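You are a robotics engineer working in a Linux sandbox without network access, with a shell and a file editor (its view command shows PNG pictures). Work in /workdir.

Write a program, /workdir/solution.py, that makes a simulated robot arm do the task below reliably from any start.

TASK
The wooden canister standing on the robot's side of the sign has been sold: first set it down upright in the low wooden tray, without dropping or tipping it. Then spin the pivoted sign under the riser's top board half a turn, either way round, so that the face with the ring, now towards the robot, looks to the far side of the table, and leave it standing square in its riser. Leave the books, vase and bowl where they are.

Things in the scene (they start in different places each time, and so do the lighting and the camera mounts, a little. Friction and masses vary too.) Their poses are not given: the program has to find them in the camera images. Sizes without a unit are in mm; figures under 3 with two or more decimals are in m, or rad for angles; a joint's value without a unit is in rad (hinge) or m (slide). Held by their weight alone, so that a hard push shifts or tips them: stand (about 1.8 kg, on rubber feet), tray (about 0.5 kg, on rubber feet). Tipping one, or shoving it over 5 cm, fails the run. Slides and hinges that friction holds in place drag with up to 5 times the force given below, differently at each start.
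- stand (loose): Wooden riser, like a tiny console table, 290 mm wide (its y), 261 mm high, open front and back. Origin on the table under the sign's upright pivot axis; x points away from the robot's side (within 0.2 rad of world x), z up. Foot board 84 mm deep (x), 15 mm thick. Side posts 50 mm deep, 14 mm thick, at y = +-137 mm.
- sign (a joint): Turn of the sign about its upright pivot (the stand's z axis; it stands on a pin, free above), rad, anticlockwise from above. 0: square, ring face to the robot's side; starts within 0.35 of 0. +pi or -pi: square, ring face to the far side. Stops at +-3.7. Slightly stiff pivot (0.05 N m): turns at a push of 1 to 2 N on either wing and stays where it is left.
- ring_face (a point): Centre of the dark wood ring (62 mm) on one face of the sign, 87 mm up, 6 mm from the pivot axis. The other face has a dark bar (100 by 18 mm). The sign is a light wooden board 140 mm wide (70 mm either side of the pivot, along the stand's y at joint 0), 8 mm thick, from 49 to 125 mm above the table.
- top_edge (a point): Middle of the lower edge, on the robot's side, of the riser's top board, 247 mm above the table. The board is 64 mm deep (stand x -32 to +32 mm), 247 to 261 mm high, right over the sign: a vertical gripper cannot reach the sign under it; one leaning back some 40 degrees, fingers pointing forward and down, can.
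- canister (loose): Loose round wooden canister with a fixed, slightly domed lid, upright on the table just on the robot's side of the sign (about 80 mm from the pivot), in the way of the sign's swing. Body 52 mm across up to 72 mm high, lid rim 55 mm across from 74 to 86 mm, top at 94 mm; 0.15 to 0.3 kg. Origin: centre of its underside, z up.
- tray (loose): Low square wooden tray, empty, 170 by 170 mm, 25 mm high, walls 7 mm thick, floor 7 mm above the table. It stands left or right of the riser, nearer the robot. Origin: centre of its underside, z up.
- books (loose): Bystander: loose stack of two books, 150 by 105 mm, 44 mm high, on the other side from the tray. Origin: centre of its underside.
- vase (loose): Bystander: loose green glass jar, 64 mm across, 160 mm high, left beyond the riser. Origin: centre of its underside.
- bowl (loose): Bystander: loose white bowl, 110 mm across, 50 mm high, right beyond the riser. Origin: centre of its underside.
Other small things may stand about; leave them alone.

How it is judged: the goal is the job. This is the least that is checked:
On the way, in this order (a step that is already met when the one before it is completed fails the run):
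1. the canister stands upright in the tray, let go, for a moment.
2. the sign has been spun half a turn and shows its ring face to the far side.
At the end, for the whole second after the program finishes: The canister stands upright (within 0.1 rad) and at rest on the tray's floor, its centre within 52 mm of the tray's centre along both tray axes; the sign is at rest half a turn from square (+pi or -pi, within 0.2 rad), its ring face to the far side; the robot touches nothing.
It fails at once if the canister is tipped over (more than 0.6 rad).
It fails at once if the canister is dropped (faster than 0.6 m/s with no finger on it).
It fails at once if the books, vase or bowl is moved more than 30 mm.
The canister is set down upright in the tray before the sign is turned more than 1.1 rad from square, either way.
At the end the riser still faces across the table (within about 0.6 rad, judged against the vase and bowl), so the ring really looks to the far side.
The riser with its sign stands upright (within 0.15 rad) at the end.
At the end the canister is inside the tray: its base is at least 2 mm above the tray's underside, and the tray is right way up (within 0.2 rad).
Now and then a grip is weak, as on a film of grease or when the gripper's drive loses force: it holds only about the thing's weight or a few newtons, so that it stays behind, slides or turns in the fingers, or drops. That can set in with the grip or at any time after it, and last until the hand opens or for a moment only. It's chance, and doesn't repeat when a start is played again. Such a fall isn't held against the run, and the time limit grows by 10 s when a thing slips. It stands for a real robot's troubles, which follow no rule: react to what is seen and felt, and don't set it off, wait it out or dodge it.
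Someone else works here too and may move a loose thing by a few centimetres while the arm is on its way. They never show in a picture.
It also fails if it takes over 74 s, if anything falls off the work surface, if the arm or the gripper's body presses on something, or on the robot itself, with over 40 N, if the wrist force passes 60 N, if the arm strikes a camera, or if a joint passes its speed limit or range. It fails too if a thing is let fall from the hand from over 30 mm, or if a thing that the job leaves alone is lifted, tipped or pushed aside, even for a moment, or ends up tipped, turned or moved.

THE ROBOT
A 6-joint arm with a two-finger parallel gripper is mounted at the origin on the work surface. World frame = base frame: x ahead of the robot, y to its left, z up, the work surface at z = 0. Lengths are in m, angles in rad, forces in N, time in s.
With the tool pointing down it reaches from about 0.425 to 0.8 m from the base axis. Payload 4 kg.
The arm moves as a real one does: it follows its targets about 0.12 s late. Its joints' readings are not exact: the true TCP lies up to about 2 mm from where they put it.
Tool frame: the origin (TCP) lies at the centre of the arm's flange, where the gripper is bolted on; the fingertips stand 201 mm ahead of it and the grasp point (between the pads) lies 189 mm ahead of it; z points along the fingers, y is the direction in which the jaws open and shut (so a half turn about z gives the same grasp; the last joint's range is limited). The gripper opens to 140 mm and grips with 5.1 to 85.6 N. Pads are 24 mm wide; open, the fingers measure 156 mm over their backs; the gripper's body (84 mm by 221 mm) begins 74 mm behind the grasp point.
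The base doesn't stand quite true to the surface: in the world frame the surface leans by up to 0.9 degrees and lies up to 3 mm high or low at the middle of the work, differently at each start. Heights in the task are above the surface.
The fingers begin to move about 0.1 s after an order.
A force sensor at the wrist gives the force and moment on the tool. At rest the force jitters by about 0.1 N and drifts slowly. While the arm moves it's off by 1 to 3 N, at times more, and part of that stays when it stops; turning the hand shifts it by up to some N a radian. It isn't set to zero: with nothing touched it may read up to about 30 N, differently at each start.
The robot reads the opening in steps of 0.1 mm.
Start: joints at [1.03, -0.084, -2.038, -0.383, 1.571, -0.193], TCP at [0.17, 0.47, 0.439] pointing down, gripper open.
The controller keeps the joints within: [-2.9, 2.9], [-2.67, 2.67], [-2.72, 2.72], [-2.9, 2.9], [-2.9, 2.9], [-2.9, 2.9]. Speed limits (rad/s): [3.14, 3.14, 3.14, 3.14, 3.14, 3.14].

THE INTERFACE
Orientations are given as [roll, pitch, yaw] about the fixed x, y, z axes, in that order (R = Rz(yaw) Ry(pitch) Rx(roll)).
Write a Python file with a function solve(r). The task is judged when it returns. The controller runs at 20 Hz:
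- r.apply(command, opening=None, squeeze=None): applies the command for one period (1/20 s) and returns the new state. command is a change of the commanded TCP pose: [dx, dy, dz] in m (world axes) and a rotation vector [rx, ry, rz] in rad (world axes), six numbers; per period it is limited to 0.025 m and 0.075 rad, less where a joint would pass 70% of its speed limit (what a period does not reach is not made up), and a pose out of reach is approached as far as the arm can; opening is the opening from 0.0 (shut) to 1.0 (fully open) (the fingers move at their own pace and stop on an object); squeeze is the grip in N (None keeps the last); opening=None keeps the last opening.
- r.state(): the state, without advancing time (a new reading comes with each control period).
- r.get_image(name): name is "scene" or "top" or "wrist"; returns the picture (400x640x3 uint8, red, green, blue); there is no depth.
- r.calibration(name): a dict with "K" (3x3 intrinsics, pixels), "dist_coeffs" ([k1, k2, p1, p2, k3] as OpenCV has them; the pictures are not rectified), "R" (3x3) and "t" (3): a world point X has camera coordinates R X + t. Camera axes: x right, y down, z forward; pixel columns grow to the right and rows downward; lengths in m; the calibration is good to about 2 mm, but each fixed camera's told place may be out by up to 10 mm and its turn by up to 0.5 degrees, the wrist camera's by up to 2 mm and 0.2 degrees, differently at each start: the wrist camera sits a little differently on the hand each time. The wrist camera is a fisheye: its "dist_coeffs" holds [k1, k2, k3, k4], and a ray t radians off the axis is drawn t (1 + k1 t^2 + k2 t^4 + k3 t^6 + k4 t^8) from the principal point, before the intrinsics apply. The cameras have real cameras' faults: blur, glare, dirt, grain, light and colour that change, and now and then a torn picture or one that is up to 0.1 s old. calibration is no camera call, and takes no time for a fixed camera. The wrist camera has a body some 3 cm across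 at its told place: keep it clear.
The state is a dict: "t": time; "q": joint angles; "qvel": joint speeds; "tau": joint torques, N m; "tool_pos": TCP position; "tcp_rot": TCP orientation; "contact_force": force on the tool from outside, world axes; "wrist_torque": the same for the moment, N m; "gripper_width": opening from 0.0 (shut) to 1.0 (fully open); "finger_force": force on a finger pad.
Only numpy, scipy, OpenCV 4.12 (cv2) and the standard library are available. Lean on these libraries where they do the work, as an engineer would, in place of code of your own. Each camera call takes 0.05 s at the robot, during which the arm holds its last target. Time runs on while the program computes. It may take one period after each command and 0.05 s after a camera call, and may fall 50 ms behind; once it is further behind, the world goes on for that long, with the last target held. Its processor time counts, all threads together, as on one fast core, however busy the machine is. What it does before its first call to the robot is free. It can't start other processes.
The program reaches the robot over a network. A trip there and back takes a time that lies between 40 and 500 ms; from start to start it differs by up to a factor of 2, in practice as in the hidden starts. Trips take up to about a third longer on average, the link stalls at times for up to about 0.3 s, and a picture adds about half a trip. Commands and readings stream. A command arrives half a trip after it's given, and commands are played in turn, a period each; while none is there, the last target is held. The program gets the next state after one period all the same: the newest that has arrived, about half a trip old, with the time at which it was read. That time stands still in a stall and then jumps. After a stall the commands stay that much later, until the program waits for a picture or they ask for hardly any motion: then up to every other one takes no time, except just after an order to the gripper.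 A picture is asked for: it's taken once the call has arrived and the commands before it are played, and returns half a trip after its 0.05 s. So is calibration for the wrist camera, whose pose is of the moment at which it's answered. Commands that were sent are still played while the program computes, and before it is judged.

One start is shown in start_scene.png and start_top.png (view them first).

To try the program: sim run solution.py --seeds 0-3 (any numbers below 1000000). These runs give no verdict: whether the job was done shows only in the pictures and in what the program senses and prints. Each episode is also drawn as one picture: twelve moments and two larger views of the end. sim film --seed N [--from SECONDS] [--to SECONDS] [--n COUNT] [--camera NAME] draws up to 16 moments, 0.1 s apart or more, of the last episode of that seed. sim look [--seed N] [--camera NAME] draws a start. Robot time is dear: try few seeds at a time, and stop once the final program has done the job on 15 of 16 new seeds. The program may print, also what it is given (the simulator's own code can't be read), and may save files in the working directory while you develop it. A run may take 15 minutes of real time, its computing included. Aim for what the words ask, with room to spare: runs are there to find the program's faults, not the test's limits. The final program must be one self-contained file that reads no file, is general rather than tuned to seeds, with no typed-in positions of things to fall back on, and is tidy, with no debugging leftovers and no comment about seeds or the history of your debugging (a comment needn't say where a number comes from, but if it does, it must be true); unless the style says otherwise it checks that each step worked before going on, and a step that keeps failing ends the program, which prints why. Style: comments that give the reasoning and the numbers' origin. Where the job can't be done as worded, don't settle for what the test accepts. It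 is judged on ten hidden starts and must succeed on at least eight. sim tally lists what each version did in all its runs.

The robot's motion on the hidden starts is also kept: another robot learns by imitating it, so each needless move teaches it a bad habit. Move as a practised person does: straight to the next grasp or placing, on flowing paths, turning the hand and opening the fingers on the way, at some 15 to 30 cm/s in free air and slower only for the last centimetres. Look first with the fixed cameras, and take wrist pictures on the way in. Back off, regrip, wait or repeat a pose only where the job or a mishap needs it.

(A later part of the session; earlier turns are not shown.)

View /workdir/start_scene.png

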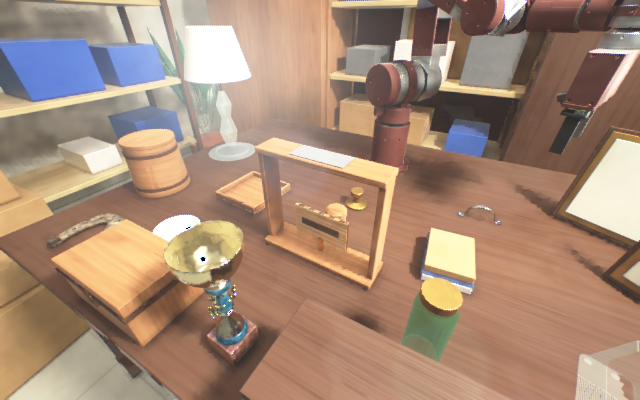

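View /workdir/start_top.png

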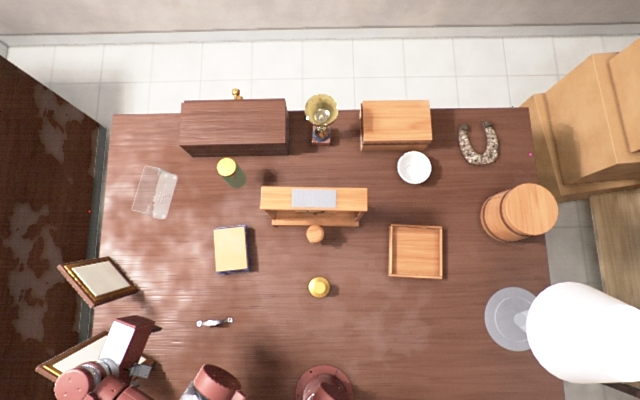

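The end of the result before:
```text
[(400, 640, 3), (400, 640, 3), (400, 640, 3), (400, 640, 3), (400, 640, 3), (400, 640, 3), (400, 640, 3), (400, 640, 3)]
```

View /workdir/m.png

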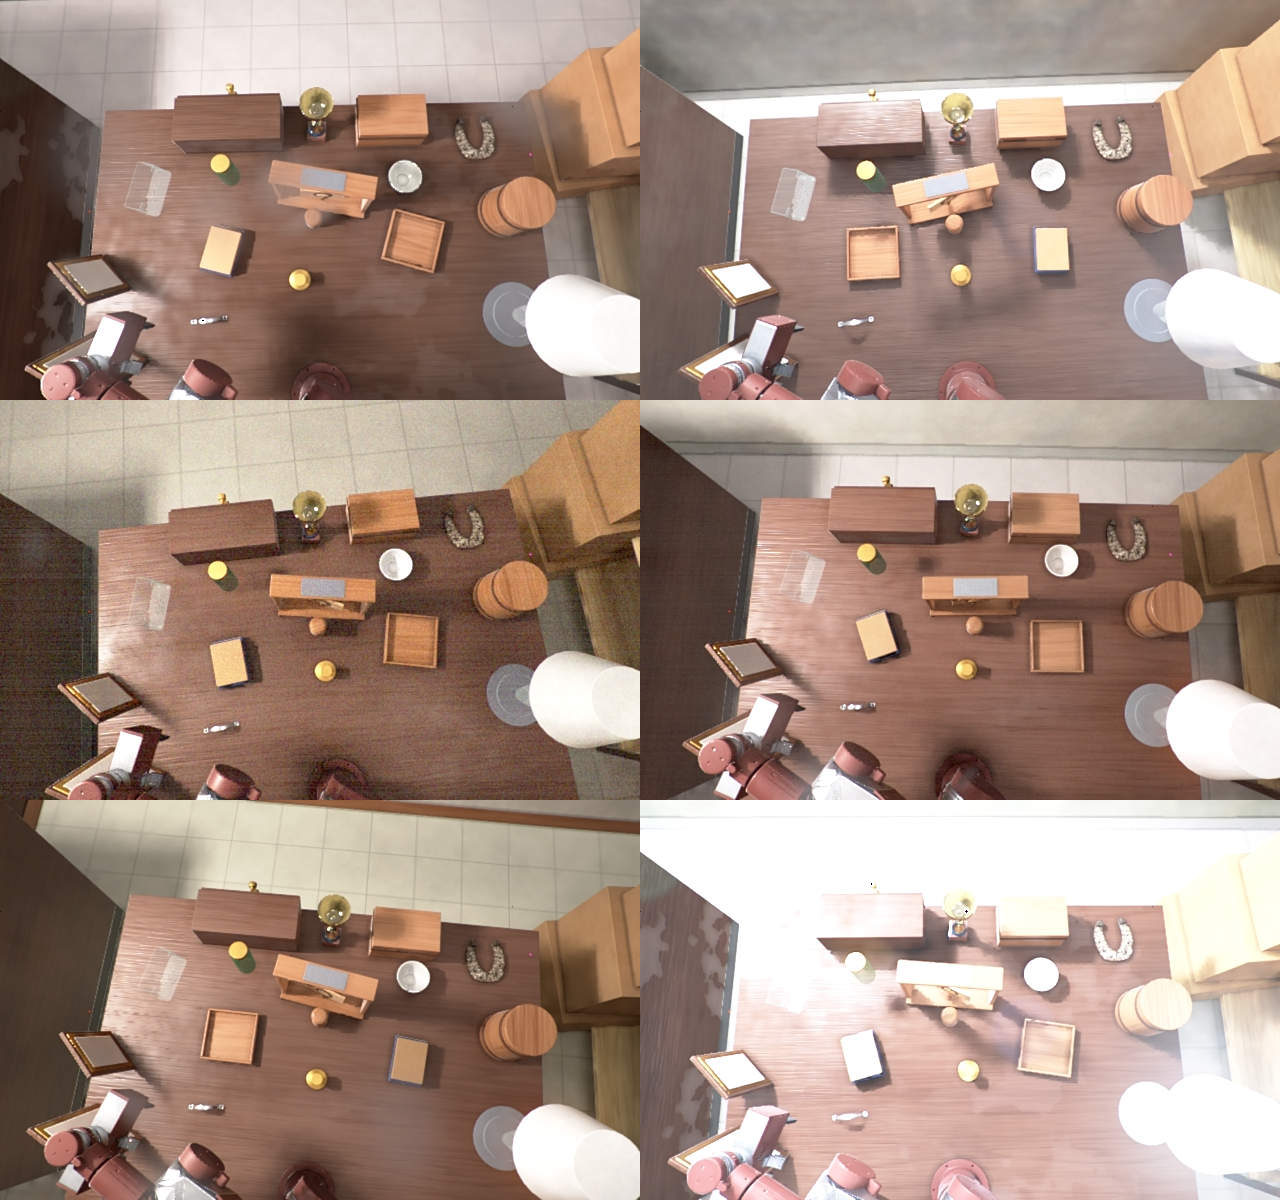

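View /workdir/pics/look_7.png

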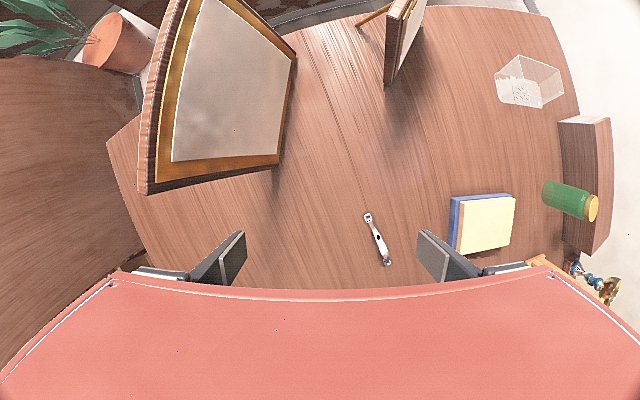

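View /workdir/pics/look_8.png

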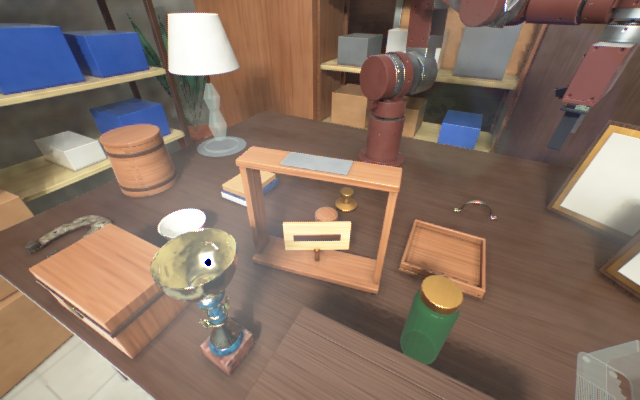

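```bash
cd /workdir; mkdir -p data; cat > probe.py <<'E'
import numpy as np, pickle, time, os
def solve(r):
    d={}
    s=r.state(); print(s)
    for n in ('top','scene','wrist'):
        d[n]=(r.get_image(n),r.calibration(n)); print(n,r.state()['t'],d[n][1])
    d['s']=r.state()
    log=[]
    for cmd,n in (([0.008,-0.004,0.003,0,0,-0.02],25),([0.004,-0.008,0.0,0,-0.02,-0.02],20),([0.0,-0.008,0.0,0.02,-0.01,-0.01],15),([0,0,0,0,0,0],20)):
        for i in range(n): log.append((cmd,r.apply(cmd,opening=0.5 if len(log)>30 else 1.0)))
    d['log']=log
    for n in ('top','scene','wrist'):
        d[n+'2']=(r.get_image(n),r.calibration(n))
    d['s2']=r.state()
    k=len(os.listdir('/workdir/data'))
    pickle.dump(d,open(f'/workdir/data/p{k}.pkl','wb'))
E
sim run probe.py --seeds 0; ls data
```

```text
seed 0: ran (6.78 s)
  peaks (forces smoothed over 0.04 s; joint_speed as a share of its limit): {'wrist_N': 2.83, 'joint_speed': 0.23}
  printed:
    {'t': 0.0, 'q': array([ 1.03051737, -0.08378632, -2.04717692, -0.37864205,  1.57085203,
           -0.19253269]), 'qvel': array([-0.00077326, -0.00020256, -0.0008478 , -0.00042164, -0.00195472,
            0.00013141]), 'tau': array([  0.04189299, -26.06659489,  25.68565602,  -6.12283336,
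            -0.02637813,   0.02707312]), 'tool_pos': array([0.16940082, 0.4684043 , 0.43354036]), 'tcp_rot': array([-3.13886812,  0.01368375,  1.22306832]), 'contact_force': array([  4.59036203,   8.80220583, -14.74238848]), 'wrist_torque': array([ 0.22409643, -0.27581302, -0.0942546 ]), 'finger_force': 0.0, 'gripper_width': 0.9999928805353837}
    top 0.15 {'K': array([[390.11,   0.  , 318.37],
           [  0.  , 389.63, 201.48],
           [  0.  ,   0.  ,   1.  ]]), 'dist_coeffs': array([-5.351e-02,  6.217e-02,  3.000e-05,  8.800e-04, -2.040e-02]), 'R': array([[-0.0292797 , -0.99951311, -0.01078128],
           [-0.98002569,  0.03082803, -0.196467  ],
           [ 0.19670371,  0.00481344, -0.98045116]]), 't': array([0.01273785, 0.59466557, 1.1893678 ])}
    scene 0.3833 {'K': array([[274.59259259,   0.        , 319.5       ],
           [  0.        , 274.59259259, 199.5       ],
           [  0.        ,   0.        ,   1.        ]]), 'dist_coeffs': array([-0.0091,  0.0116,  0.    ,  0.    ,  0.    ]), 'R': array([[-0.51594908,  0.85641997,  0.01847658],
           [ 0.51714664,  0.32860446, -0.79030277],
           [-0.68290256, -0.39820088, -0.61243788]]), 't': array([ 0.27841877, -0.16768175,  1.09360146])}
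    wrist 0.6917 {'K': array([[246.688,   0.   , 319.104],
           [  0.   , 246.68 , 209.38 ],
           [  0.   ,   0.   ,   1.   ]]), 'dist_coeffs': array([-2.257e-02,  2.700e-03, -1.720e-03, -2.000e-05]), 'R': array([[ 0.9403203 , -0.34027983, -0.00271524],
           [-0.32794976, -0.90831937,  0.25962451],
           [-0.09081129, -0.24323973, -0.96570583]]), 't': array([0.01133173, 0.44435191, 0.54610985])}
seed 0 drawn, picture: /workdir/pics/film_1_0.png
1 run
p0.pkl
```

```bash
cd /workdir; cat > kin.py <<'E'
import pickle,numpy as np,cv2
from scipy.spatial.transform import Rotation as Ro
from scipy.optimize import least_squares
np.set_printoptions(precision=4,suppress=True,linewidth=160)
d=pickle.load(open('data/p0.pkl','rb'))
for k,s in (('wrist',d['s']),('wrist2',d['s2'])):
    c=d[k][1]; R=Ro.from_euler('xyz',s['tcp_rot']).as_matrix()
    print(R.T@(-c['R'].T@c['t']-s['tool_pos']), R.T@c['R'].T)
for k in ('top','scene'):
    c=d[k][1]; print(-c['R'].T@c['t'])
for c,s in d['log'][::2]: print(round(s['t'],3),s['q'],s['tool_pos'],s['tcp_rot'],s['contact_force'],round(s['gripper_width'],3))
cv2.imwrite('m.png',np.vstack([np.hstack([d['top2'][0],d['scene2'][0]]),np.hstack([d['wrist2'][0],d['wrist'][0]])])[...,::-1])
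E
python3 kin.py
```

View /workdir/m.png

View /workdir/pics/film_1_0.png

```text
[ 0.0731 -0.0101  0.0205] [[ 0.0006 -0.9692 -0.2464]
 [ 1.      0.0006  0.0002]
 [-0.     -0.2464  0.9692]]
[ 0.0731 -0.0101  0.0205] [[ 0.0006 -0.9692 -0.2464]
 [ 1.      0.0006  0.0002]
 [-0.     -0.2464  0.9692]]
[ 0.3492 -0.0113  1.2831]
[0.9772 0.2521 0.5321]
0.717 [ 1.0305 -0.0838 -2.0472 -0.3786  1.5708 -0.1925] [0.1694 0.4684 0.4335] [-3.1389  0.0137  1.223 ] [  4.5635   8.7155 -14.7304] 1.0
0.85 [ 1.0305 -0.0838 -2.0472 -0.3786  1.5708 -0.1925] [0.1694 0.4684 0.4335] [-3.1389  0.0137  1.223 ] [  4.5882   8.646  -14.7355] 1.0
0.95 [ 1.0211 -0.0876 -2.0454 -0.3716  1.572  -0.1916] [0.1734 0.4663 0.4347] [-3.1374  0.0149  1.2127] [  1.1881   8.6462 -17.3134] 1.0
1.05 [ 0.9878 -0.0996 -2.0329 -0.355   1.571  -0.1883] [0.1886 0.4598 0.4433] [-3.14    0.0074  1.1761] [  4.4755   9.5157 -13.7423] 1.0
1.15 [ 0.9513 -0.1105 -2.0212 -0.334   1.5709 -0.1847] [0.2048 0.4519 0.4499] [-3.1405  0.0058  1.136 ] [  5.4561   8.9243 -14.8774] 1.0
1.258 [ 0.9119 -0.119  -2.0073 -0.3109  1.5709 -0.1805] [0.2221 0.4432 0.4561] [-3.1403  0.0064  1.0924] [  4.0565   8.9525 -14.9576] 1.0
1.342 [ 0.8819 -0.1235 -1.9943 -0.2937  1.5709 -0.1771] [0.2355 0.4365 0.4612] [-3.1404  0.0062  1.059 ] [  4.0532   9.5101 -16.4634] 1.0
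1.45 [ 0.8433 -0.1265 -1.9754 -0.2716  1.5709 -0.1722] [0.2528 0.4278 0.4677] [-3.1404  0.0063  1.0156] [  4.7469   7.451  -14.9535] 1.0
1.525 [ 0.8169 -0.1269 -1.9608 -0.2567  1.5709 -0.1686] [0.2648 0.4218 0.4721] [-3.1404  0.0063  0.9856] [  4.1591   9.7027 -14.4652] 1.0
1.65 [ 0.7736 -0.1257 -1.9337 -0.2324  1.5709 -0.1619] [0.2846 0.4117 0.4804] [-3.1407  0.0048  0.9356] [  5.2687   9.7382 -13.3583] 1.0
1.758 [ 0.7368 -0.1204 -1.9077 -0.2117  1.5709 -0.1554] [0.3019 0.403  0.4869] [-3.1408  0.0048  0.8922] [  4.7045   9.3999 -15.8997] 1.0
1.858 [ 0.7035 -0.1128 -1.8816 -0.1929  1.5709 -0.1488] [0.3179 0.3951 0.4928] [-3.1407  0.005   0.8522] [  6.2616   7.4417 -15.1942] 1.0
1.942 [ 0.6762 -0.1047 -1.8581 -0.1775  1.5709 -0.1426] [0.3312 0.3884 0.4978] [-3.1407  0.0051  0.8189] [  6.707    8.5089 -15.2506] 1.0
2.058 [ 0.6395 -0.091  -1.8236 -0.1569  1.5706 -0.1334] [0.3496 0.3792 0.5047] [-3.1411  0.0049  0.773 ] [  5.8691   8.2313 -14.6612] 1.0
2.15 [ 0.6129 -0.079  -1.7965 -0.1446  1.5705 -0.1256] [0.3634 0.3725 0.5103] [3.1415 0.0021 0.7385] [  4.6157  11.0662 -14.984 ] 1.0
2.233 [ 0.5865 -0.0815 -1.8025 -0.1649  1.5588 -0.1189] [0.3735 0.3622 0.513 ] [ 3.128  -0.0132  0.7054] [  5.8934  10.0269 -13.3169] 1.0
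2.35 [ 0.5492 -0.0985 -1.8449 -0.2232  1.5361 -0.1108] [0.3833 0.3443 0.5122] [ 3.1018 -0.0434  0.66  ] [  5.5586   8.6235 -15.6045] 1.0
2.458 [ 0.5136 -0.1138 -1.8857 -0.2858  1.5141 -0.1047] [0.3918 0.327  0.5125] [ 3.0764 -0.0783  0.6185] [  5.0661   8.6291 -15.3767] 1.0
2.55 [ 0.4831 -0.1235 -1.9184 -0.3408  1.4962 -0.1005] [0.3991 0.3124 0.5125] [ 3.0556 -0.1086  0.5839] [  5.2393   8.4272 -14.639 ] 0.946
2.65 [ 0.4493 -0.1304 -1.9517 -0.4027  1.4776 -0.0967] [0.4071 0.2964 0.5126] [ 3.0341 -0.1424  0.5466] [  6.0852   8.2636 -14.3475] 0.802
2.75 [ 0.4153 -0.1333 -1.9823 -0.4665  1.4601 -0.0938] [0.4151 0.2804 0.5127] [ 3.0137 -0.1771  0.51  ] [  6.5744   9.7544 -16.1509] 0.645
2.858 [ 0.3781 -0.1328 -2.0126 -0.5376  1.4424 -0.0912] [0.4236 0.263  0.5131] [ 2.9928 -0.216   0.4708] [  5.6233   7.2498 -14.2109] 0.52
2.95 [ 0.3466 -0.1282 -2.0349 -0.6     1.4287 -0.0895] [0.4308 0.2483 0.5137] [ 2.9762 -0.2504  0.438 ] [  6.5631   8.3485 -13.4276] 0.503
3.05 [ 0.3121 -0.1182 -2.0567 -0.669   1.4148 -0.0878] [0.4388 0.2324 0.5136] [ 2.9593 -0.2865  0.4025] [  5.3613   6.7929 -12.9208] 0.5
3.142 [ 0.2803 -0.1054 -2.0737 -0.7335  1.4042 -0.0865] [0.4461 0.2177 0.5136] [ 2.946  -0.3205  0.3702] [  6.5556   8.1054 -13.6132] 0.5
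3.258 [ 0.2385 -0.1039 -2.1047 -0.8021  1.4251 -0.087 ] [0.4503 0.199  0.5126] [ 2.963  -0.3582  0.3305] [  6.8753   8.6093 -13.9367] 0.5
3.358 [ 0.2015 -0.1124 -2.1353 -0.8531  1.4601 -0.0893] [0.4507 0.183  0.5125] [ 2.9939 -0.3895  0.2975] [  5.7614   6.6911 -14.7786] 0.5
3.458 [ 0.1635 -0.1208 -2.1637 -0.9013  1.4992 -0.0912] [0.4506 0.167  0.513 ] [ 3.0289 -0.4209  0.2632] [  5.8343   8.1404 -13.7073] 0.5
3.558 [ 0.1246 -0.1271 -2.1899 -0.947   1.5402 -0.0925] [0.4506 0.151  0.5131] [ 3.0661 -0.4501  0.2273] [  6.4724   6.365  -14.7172] 0.5
3.65 [ 0.0881 -0.1312 -2.2117 -0.987   1.579  -0.093 ] [0.4506 0.1363 0.5131] [ 3.1017 -0.4759  0.1927] [  5.0468   7.7185 -14.7345] 0.5
3.75 [ 0.0476 -0.134  -2.2332 -1.0287  1.6224 -0.093 ] [0.4506 0.1203 0.5132] [-3.141  -0.5027  0.1536] [  5.7386   7.7873 -14.2997] 0.5
3.85 [ 0.0065 -0.1348 -2.2523 -1.0683  1.6669 -0.0926] [0.4506 0.1043 0.5133] [-3.099  -0.5281  0.1133] [  6.7344   7.4427 -13.5969] 0.5
3.95 [-0.0256 -0.1345 -2.2653 -1.0959  1.697  -0.0914] [0.4506 0.0917 0.5132] [-3.07   -0.545   0.0805] [  6.017    5.4835 -14.4746] 0.5
4.058 [-0.0307 -0.1349 -2.267  -1.1034  1.7073 -0.0911] [0.4503 0.09   0.5142] [-3.0602 -0.5519  0.0753] [  5.9074   7.3495 -13.1388] 0.5
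4.15 [-0.0305 -0.1348 -2.2672 -1.105   1.7091 -0.091 ] [0.4502 0.0902 0.5145] [-3.0585 -0.5534  0.0754] [  5.6162   7.9829 -13.9516] 0.5
4.258 [-0.0306 -0.1344 -2.2672 -1.1058  1.7095 -0.0909] [0.4502 0.0902 0.5145] [-3.0582 -0.5539  0.0754] [  6.0121   7.5384 -13.7801] 0.5
4.35 [-0.0307 -0.1339 -2.2671 -1.1062  1.7095 -0.0909] [0.4503 0.0901 0.5144] [-3.0582 -0.5539  0.0752] [  5.877    7.3763 -13.9972] 0.5
4.458 [-0.0307 -0.1337 -2.2672 -1.1064  1.7096 -0.0909] [0.4504 0.0901 0.5143] [-3.0581 -0.5538  0.0752] [  5.8773   7.5438 -14.006 ] 0.5
4.55 [-0.0306 -0.1335 -2.2672 -1.1066  1.7096 -0.0909] [0.4504 0.0901 0.5143] [-3.0581 -0.5539  0.0753] [  5.9514   7.7658 -13.9473] 0.5
4.658 [-0.0306 -0.1335 -2.2672 -1.1067  1.7097 -0.0909] [0.4504 0.0902 0.5143] [-3.058  -0.5539  0.0753] [  5.8183   7.5472 -13.9049] 0.5
```

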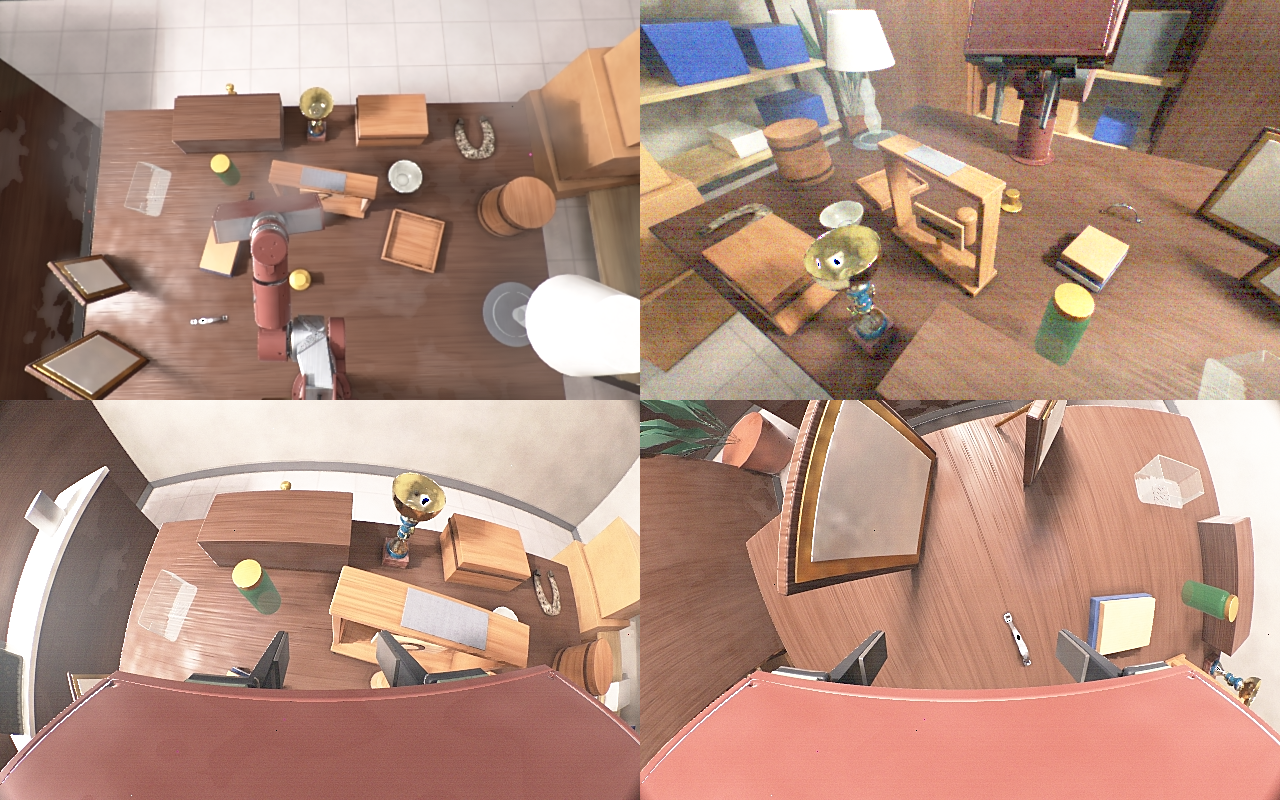

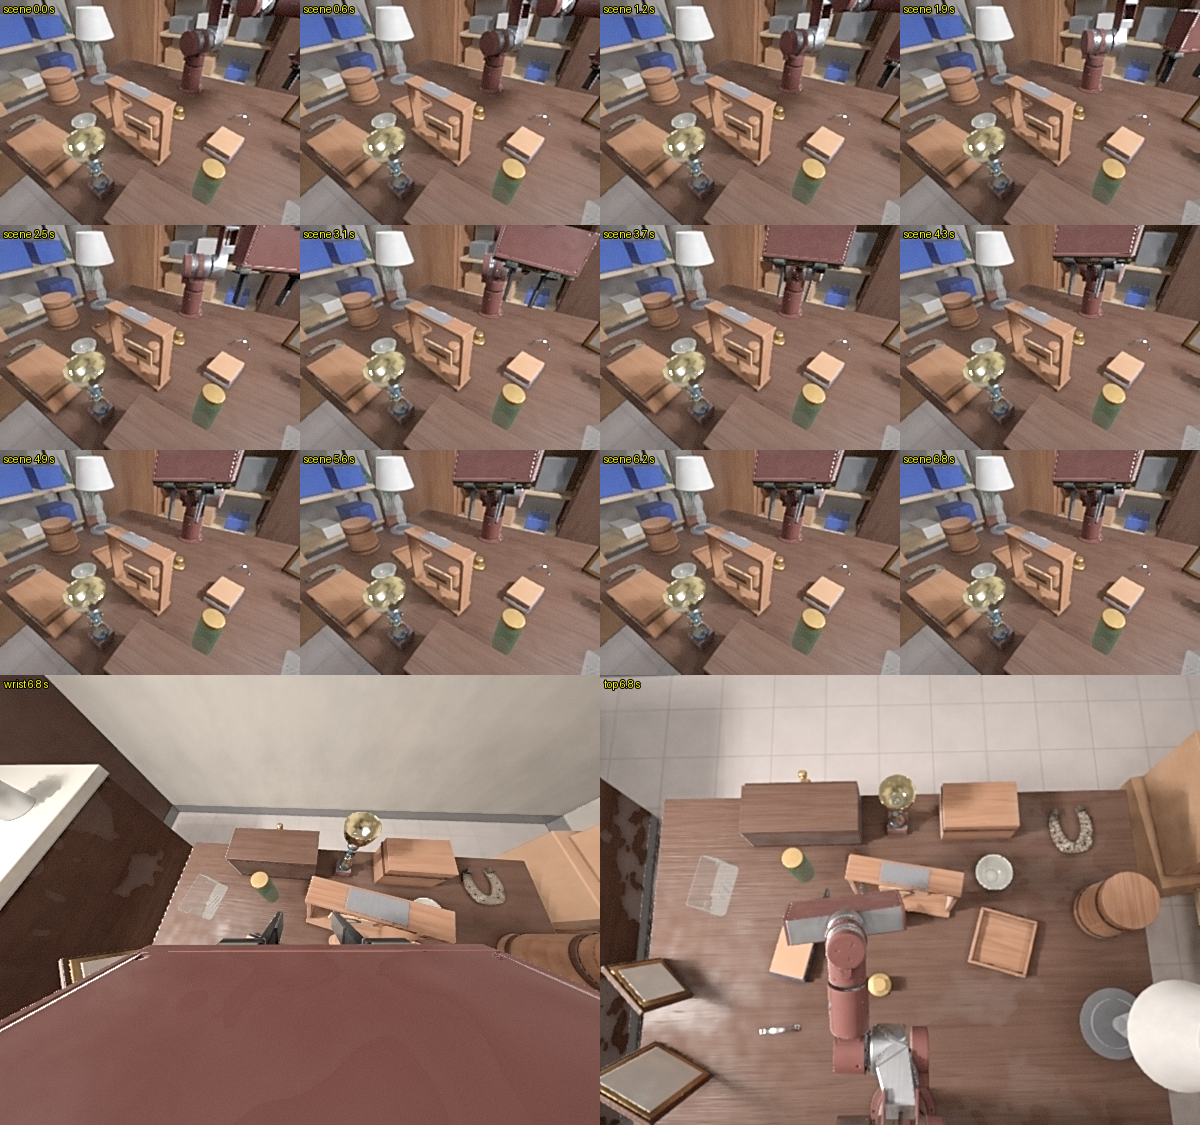

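```bash
cd /workdir; cat > kin2.py <<'E'
import pickle,numpy as np
from scipy.spatial.transform import Rotation as Ro
from scipy.optimize import least_squares
np.set_printoptions(precision=4,suppress=True,linewidth=160)
d=pickle.load(open('data/p0.pkl','rb'))
Q=np.array([s['q'] for c,s in d['log']]);P=np.array([s['tool_pos'] for c,s in d['log']]);R=Ro.from_euler('xyz',[s['tcp_rot'] for c,s in d['log']]).as_matrix()
import itertools
def rot(a,t): return Ro.from_rotvec(np.outer(t,np.eye(3)[a])).as_matrix()
best=[]
for s1,s5,s6 in itertools.product((1,-1),repeat=3):
  for o in range(4):
   for o5 in range(4):
    R1=rot(2,Q[:,0]); R4=R1@rot(1,s1*(Q[:,1]-Q[:,2]+Q[:,3])+o*np.pi/2); R5=R4@rot(2,s5*Q[:,4]+o5*np.pi/2); R6=R5@rot(0,s6*Q[:,5])
    C=np.swapaxes(R6,1,2)@R
    best.append((C.std(0).sum(),s1,s5,s6,o,o5,C.mean(0).round(2).tolist()))
for b in sorted(best)[:4]: print(b)
_,s1,s5,s6,o,o5,_=sorted(best)[0]
R1=rot(2,Q[:,0]);R2=R1@rot(1,s1*Q[:,1]);R3=R1@rot(1,s1*(Q[:,1]-Q[:,2])); R4=R1@rot(1,s1*(Q[:,1]-Q[:,2]+Q[:,3])+o*np.pi/2)
A=np.stack([R1[:,:,2],R1[:,:,1],R1[:,:,0],R2[:,:,2],R2[:,:,0],R3[:,:,2],R3[:,:,0],R4[:,:,2],R[:,:,2]],-1).reshape(-1,9)
x=np.linalg.lstsq(A,P.ravel(),rcond=None)[0];print(x,np.abs(A@x-P.ravel()).max())
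E
python3 kin2.py
```

```text
(np.float64(2.0390622724243995e-15), 1, 1, -1, 0, 1, [[-0.0, -0.0, -1.0], [-0.0, 1.0, -0.0], [1.0, 0.0, -0.0]])
(np.float64(2.106375429667343e-15), 1, -1, -1, 2, 1, [[-0.0, 0.0, -1.0], [0.0, -1.0, -0.0], [-1.0, -0.0, 0.0]])
(np.float64(2.108965833133556e-15), 1, 1, 1, 0, 3, [[0.0, 0.0, 1.0], [0.0, -1.0, 0.0], [1.0, 0.0, 0.0]])
(np.float64(2.363756547054887e-15), 1, -1, 1, 2, 3, [[0.0, -0.0, 1.0], [-0.0, 1.0, 0.0], [-1.0, -0.0, 0.0]])
[ 0.3015  0.0957  0.      0.3155 -0.      0.3128 -0.      0.2271  0.0596] 5.551115123125783e-16
```

```bash
cd /workdir; mkdir -p starts; cat > probe2.py <<'E'
import numpy as np, pickle, os
def solve(r):
    d={}
    for n in ('top','scene'):
        d[n]=(r.get_image(n),r.calibration(n))
    print(r.state()['t'], -d['top'][1]['R'].T@d['top'][1]['t'], -d['scene'][1]['R'].T@d['scene'][1]['t'])
    k='%05d'%int(abs(d['top'][1]['t'][0])*1e6%1e5)
    print(k)
    pickle.dump(d,open(f'/workdir/starts/{k}.pkl','wb'))
E
time sim run probe2.py --seeds 0-13 | grep -v -e peaks -e printed -e drawn
```

```text
seed 0: ran (1.72 s)
    0.3833 [ 0.34920743 -0.01132567  1.28308653] [0.97718919 0.25213064 0.53209938]
    12737
seed 1: ran (1.7 s)
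    0.3417 [0.34257058 0.01253811 1.30107764] [0.98755383 0.23671447 0.47972468]
    40400
seed 2: ran (1.73 s)
    0.3917 [0.33790747 0.0129037  1.30706581] [0.99372101 0.2606285  0.5124701 ]
    62693
seed 3: ran (1.73 s)
    0.3667 [0.33448722 0.00432596 1.30255377] [0.98796124 0.24919285 0.51589657]
    06945
seed 4: ran (1.73 s)
    0.3833 [3.39780353e-01 1.23324030e-03 1.30503251e+00] [0.99727195 0.27663821 0.51238352]
    34950
seed 5: ran (1.86 s)
    0.5083 [0.33880823 0.00539949 1.28811331] [0.98542721 0.24028224 0.51373465]
    07170
seed 6: ran (1.62 s)
    0.2833 [ 0.37770934 -0.00637493  1.29854874] [0.98520479 0.25277929 0.51802695]
    15606
seed 7: ran (1.67 s)
    0.325 [ 0.31319475 -0.01570189  1.28289504] [0.9667739  0.23671668 0.49299022]
    45966
seed 8: ran (1.71 s)
    0.3667 [0.36713938 0.01833922 1.29836261] [1.01516985 0.25877725 0.48251567]
    30191
seed 9: ran (1.64 s)
    0.3083 [0.35456569 0.01869573 1.30640489] [0.98712748 0.26841547 0.49190705]
    33737
seed 10: ran (1.76 s)
    0.3917 [ 0.37898123 -0.00939848  1.31285815] [0.98535113 0.26219345 0.50924192]
    20637
seed 11: ran (1.72 s)
    0.35 [0.32565304 0.00837769 1.30649186] [0.96808868 0.27655272 0.50780733]
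    18439
seed 12: ran (1.69 s)
    0.3333 [0.33324951 0.02655798 1.29083262] [0.9776823  0.26938155 0.52277635]
    01121
seed 13: ran (1.68 s)
    0.3333 [0.37414329 0.00334556 1.31014666] [1.00377134 0.25864946 0.51208444]
    19249
14 run

real	0m11.016s
user	0m0.032s
sys	0m0.000s
```

```bash
cd /workdir; i=0; for k in 12737 40400 62693 06945 34950 07170 15606 45966 30191 33737 20637 18439 01121 19249; do mv starts/$k.pkl starts/s$i.pkl; i=$((i+1)); done
cat > ortho.py <<'E'
import pickle,numpy as np,cv2
rows=[]
for i in range(14):
    d=pickle.load(open(f'starts/s{i}.pkl','rb')); im,c=d['top']
    xs=np.arange(0.78,0.26,-0.002); ys=np.arange(0.46,-0.46,-0.002)
    X,Y=np.meshgrid(xs,ys,indexing='ij'); P=np.stack([X,Y,0*X+0.025],-1).reshape(-1,3)
    uv=cv2.projectPoints(P,cv2.Rodrigues(c['R'])[0],c['t'],c['K'],c['dist_coeffs'])[0].reshape(*X.shape,2).astype('f4')
    rows.append(cv2.remap(im,uv,None,cv2.INTER_CUBIC))
rows.append(rows[0]*0)
cv2.imwrite('m.png',np.vstack([np.hstack(rows[i:i+3]) for i in range(0,15,3)])[...,::-1])
rows=[cv2.resize(pickle.load(open(f'starts/s{i}.pkl','rb'))['scene'][0][110:310,190:510],None,fx=1.5,fy=1.5,interpolation=cv2.INTER_CUBIC) for i in range(12)]
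cv2.imwrite('m2.png',np.vstack([np.hstack(rows[i:i+3]) for i in range(0,12,3)])[...,::-1])
E
python3 ortho.py
```

View /workdir/m.png

View /workdir/m2.png

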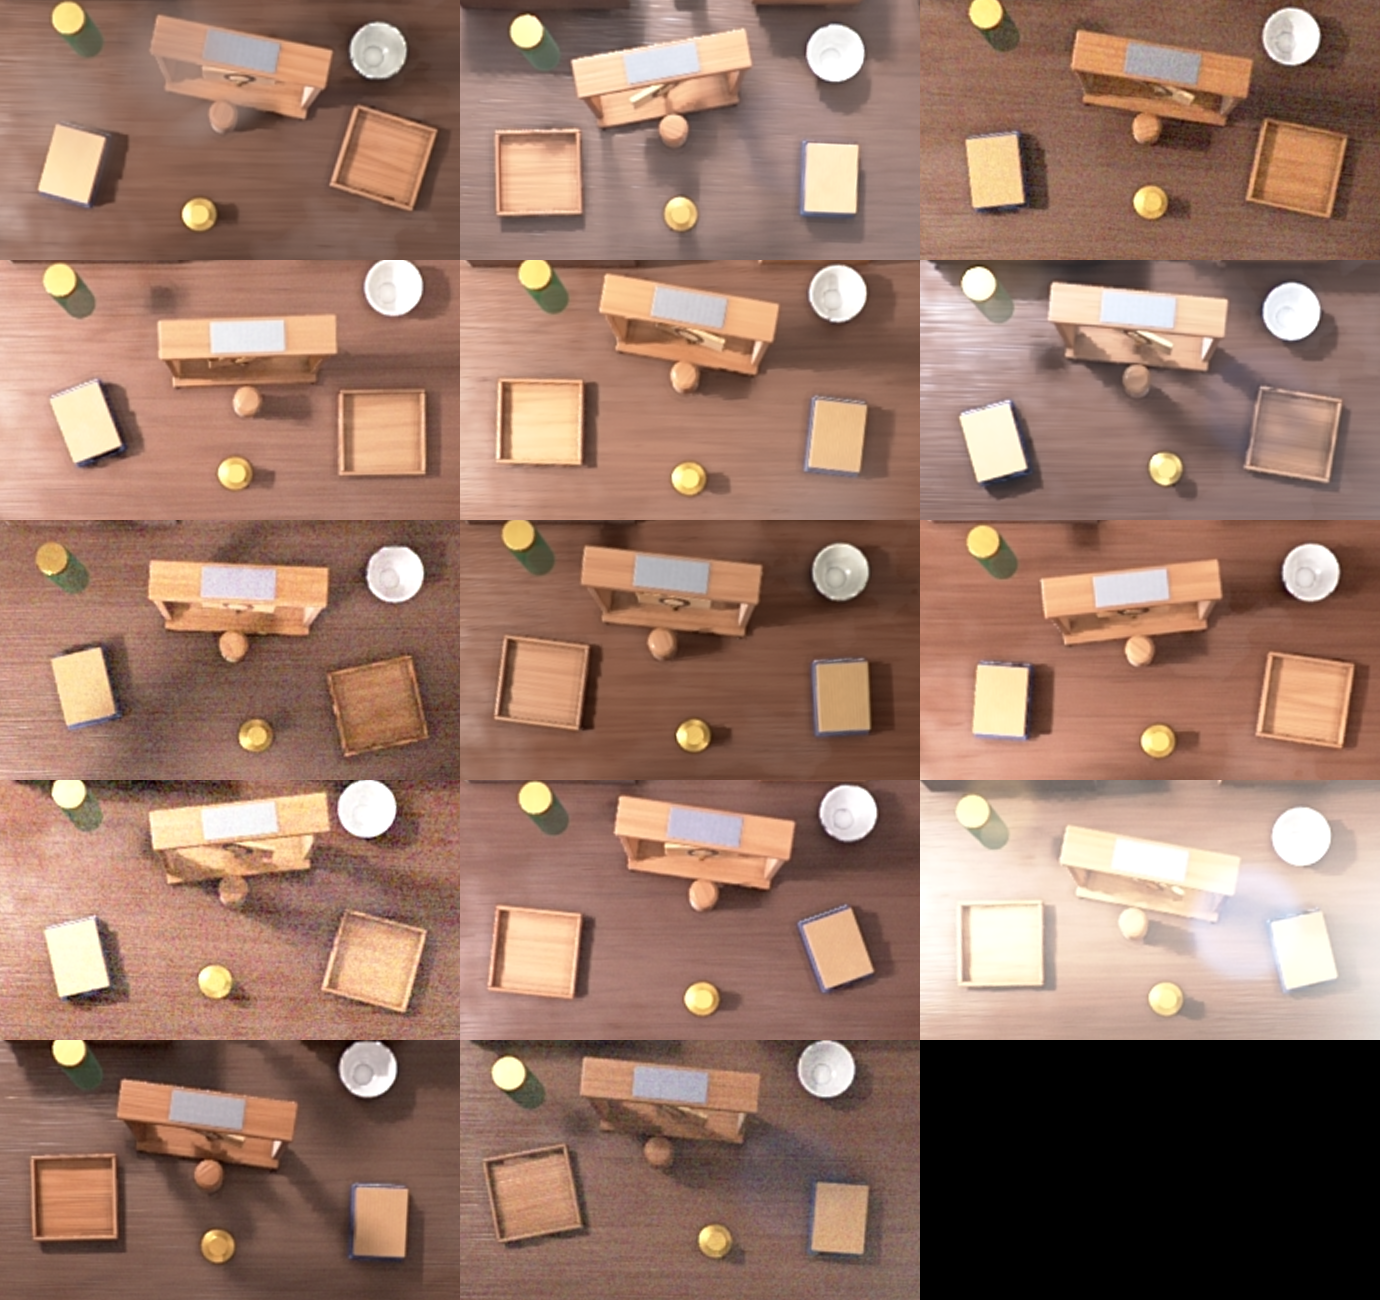

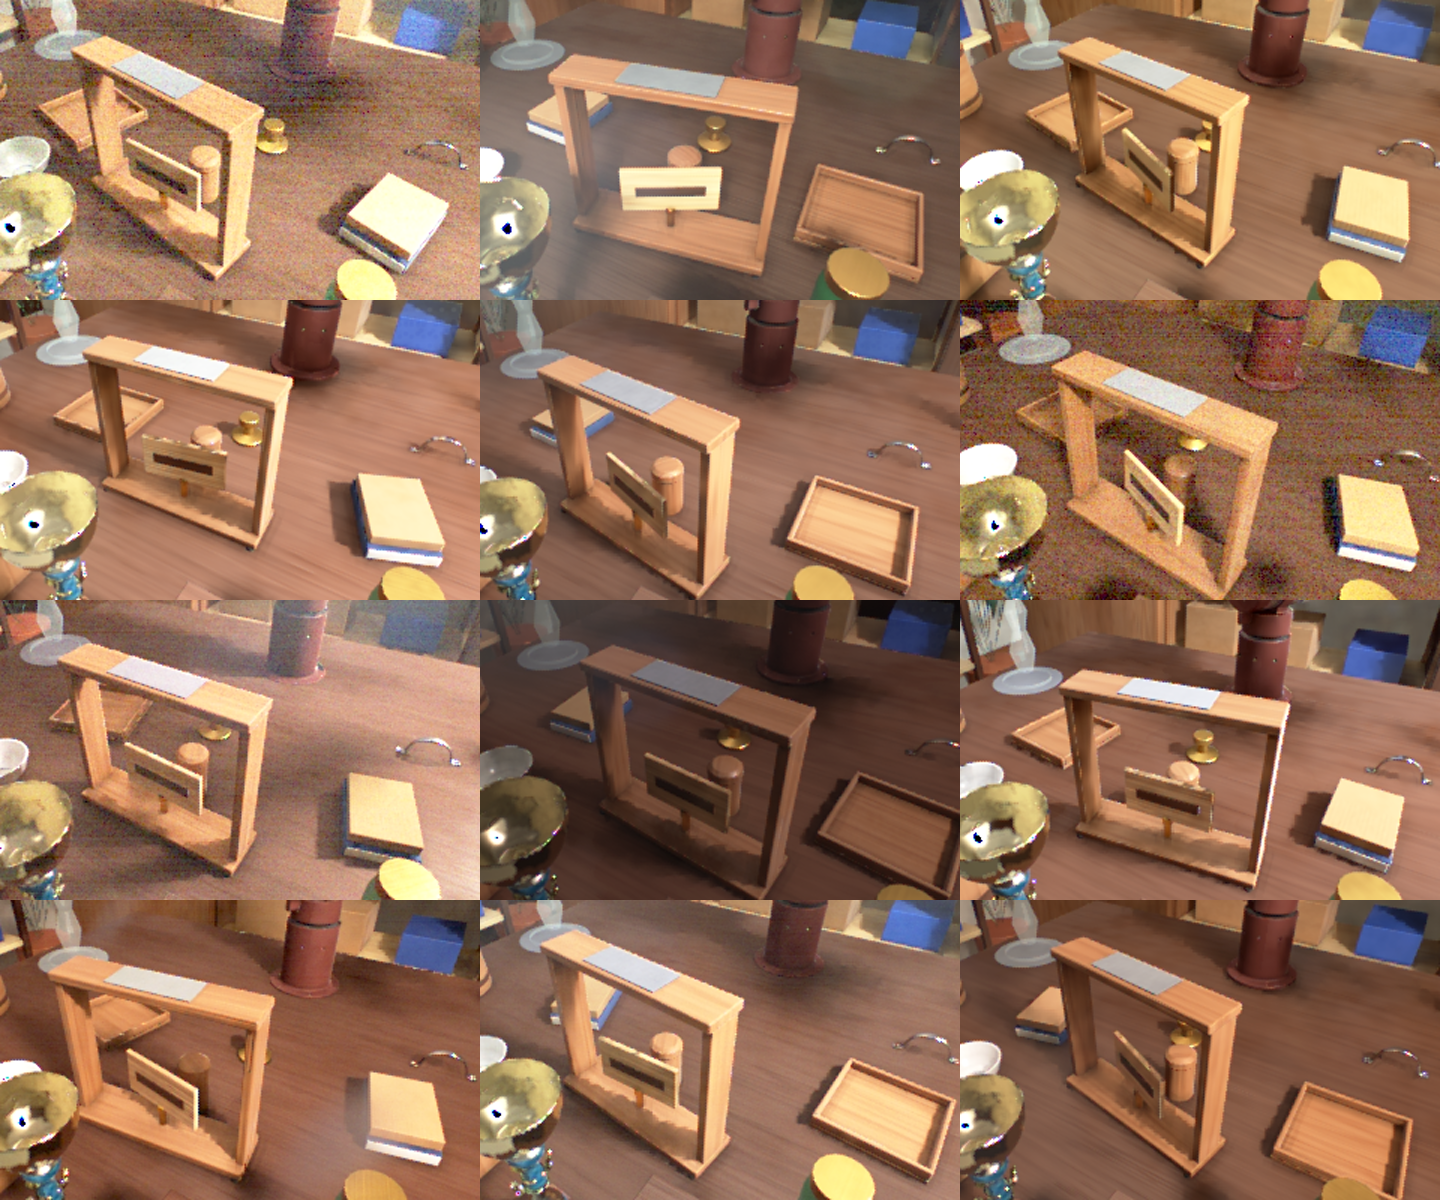

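```bash
cd /workdir; rm -f data/w*; cat > probe3.py <<'E'
import numpy as np, pickle, os
from scipy.spatial.transform import Rotation as Ro
def ori(lean,yaw): return Ro.from_euler('xyz',[np.pi,-np.radians(lean),np.radians(yaw)])
def solve(r):
    d={}
    for n in ('top','scene','wrist'): d[n]=(r.get_image(n),r.calibration(n))
    d['s']=s=r.state()
    cur=[s['tool_pos'].copy(),Ro.from_euler('xyz',s['tcp_rot'])]
    def go(g,R,T,op):
        g0=cur[0]+cur[1].apply([0,0,.189]);R0=cur[1];rv=(R*R0.inv()).as_rotvec();n=int(T*20)
        for i in range(1,n+1):
            u=i/n;u=u*u*(3-2*u);Ri=Ro.from_rotvec(rv*u)*R0;p=g0+(np.array(g)-g0)*u-Ri.apply([0,0,.189])
            r.apply(np.r_[p-cur[0],(Ri*cur[1].inv()).as_rotvec()],opening=op);cur[:]=p,Ri
        for i in range(6): r.apply(np.zeros(6))
    d['v']=[]
    for g,l,y,T,op in (((.47,0,.15),30,0,3,.75),((.47,0,.15),45,20,1.2,0),((.47,0.1,.2),30,75,2,0.4)):
        go(g,ori(l,y),T,op)
        d['v'].append({n:(r.get_image(n),r.calibration(n)) for n in ('wrist','top','scene')});s=r.state();d['v'][-1]['s']=s
        print(s['q'],s['tool_pos']-cur[0],s['contact_force'])
    k=len(os.listdir('/workdir/data'))
    pickle.dump(d,open(f'/workdir/data/w{k}.pkl','wb'))
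E
sim run probe3.py --seeds 1;  ls data; python3 -c "
import pickle,cv2,numpy as np
d=pickle.load(open('data/w1.pkl','rb'))
cv2.imwrite('m.png',np.vstack([np.hstack([v[n][0] for n in ('wrist','scene','top')]) for v in d['v']])[...,::-1])
cv2.imwrite('m2.png',np.hstack([cv2.resize(v['scene'][0][20:250,280:500],None,fx=3,fy=3,interpolation=cv2.INTER_CUBIC) for v in d['v']])[...,::-1])
"
```

View /workdir/m.png

View /workdir/m2.png

```text
seed 1: ran (11.31 s)
  peaks (forces smoothed over 0.04 s; joint_speed as a share of its limit): {'wrist_N': 1.23, 'joint_speed': 0.51}
  printed:
    [-0.20916693  0.41829893 -2.61043183 -1.96120872  1.6704667  -0.18276342] [0.02796148 0.0182076  0.02293394] [-0.5790991  -8.08843155 -4.43616171]
    [-0.41309889  0.82357604 -2.62571032 -2.49568774  2.07258069 -0.59813506] [0.02797546 0.01821172 0.02302037] [-0.10891656 -8.60890689 -4.49606184]
    [-0.20951966 -0.07411756 -2.27749072 -0.66448776  2.08211413 -1.50937578] [0.02794165 0.01819804 0.02288788] [ 1.2721115  -8.62139262 -4.06648849]
seed 1 drawn, picture: /workdir/pics/film_16_1.png
1 run
p0.pkl
w1.pkl
```

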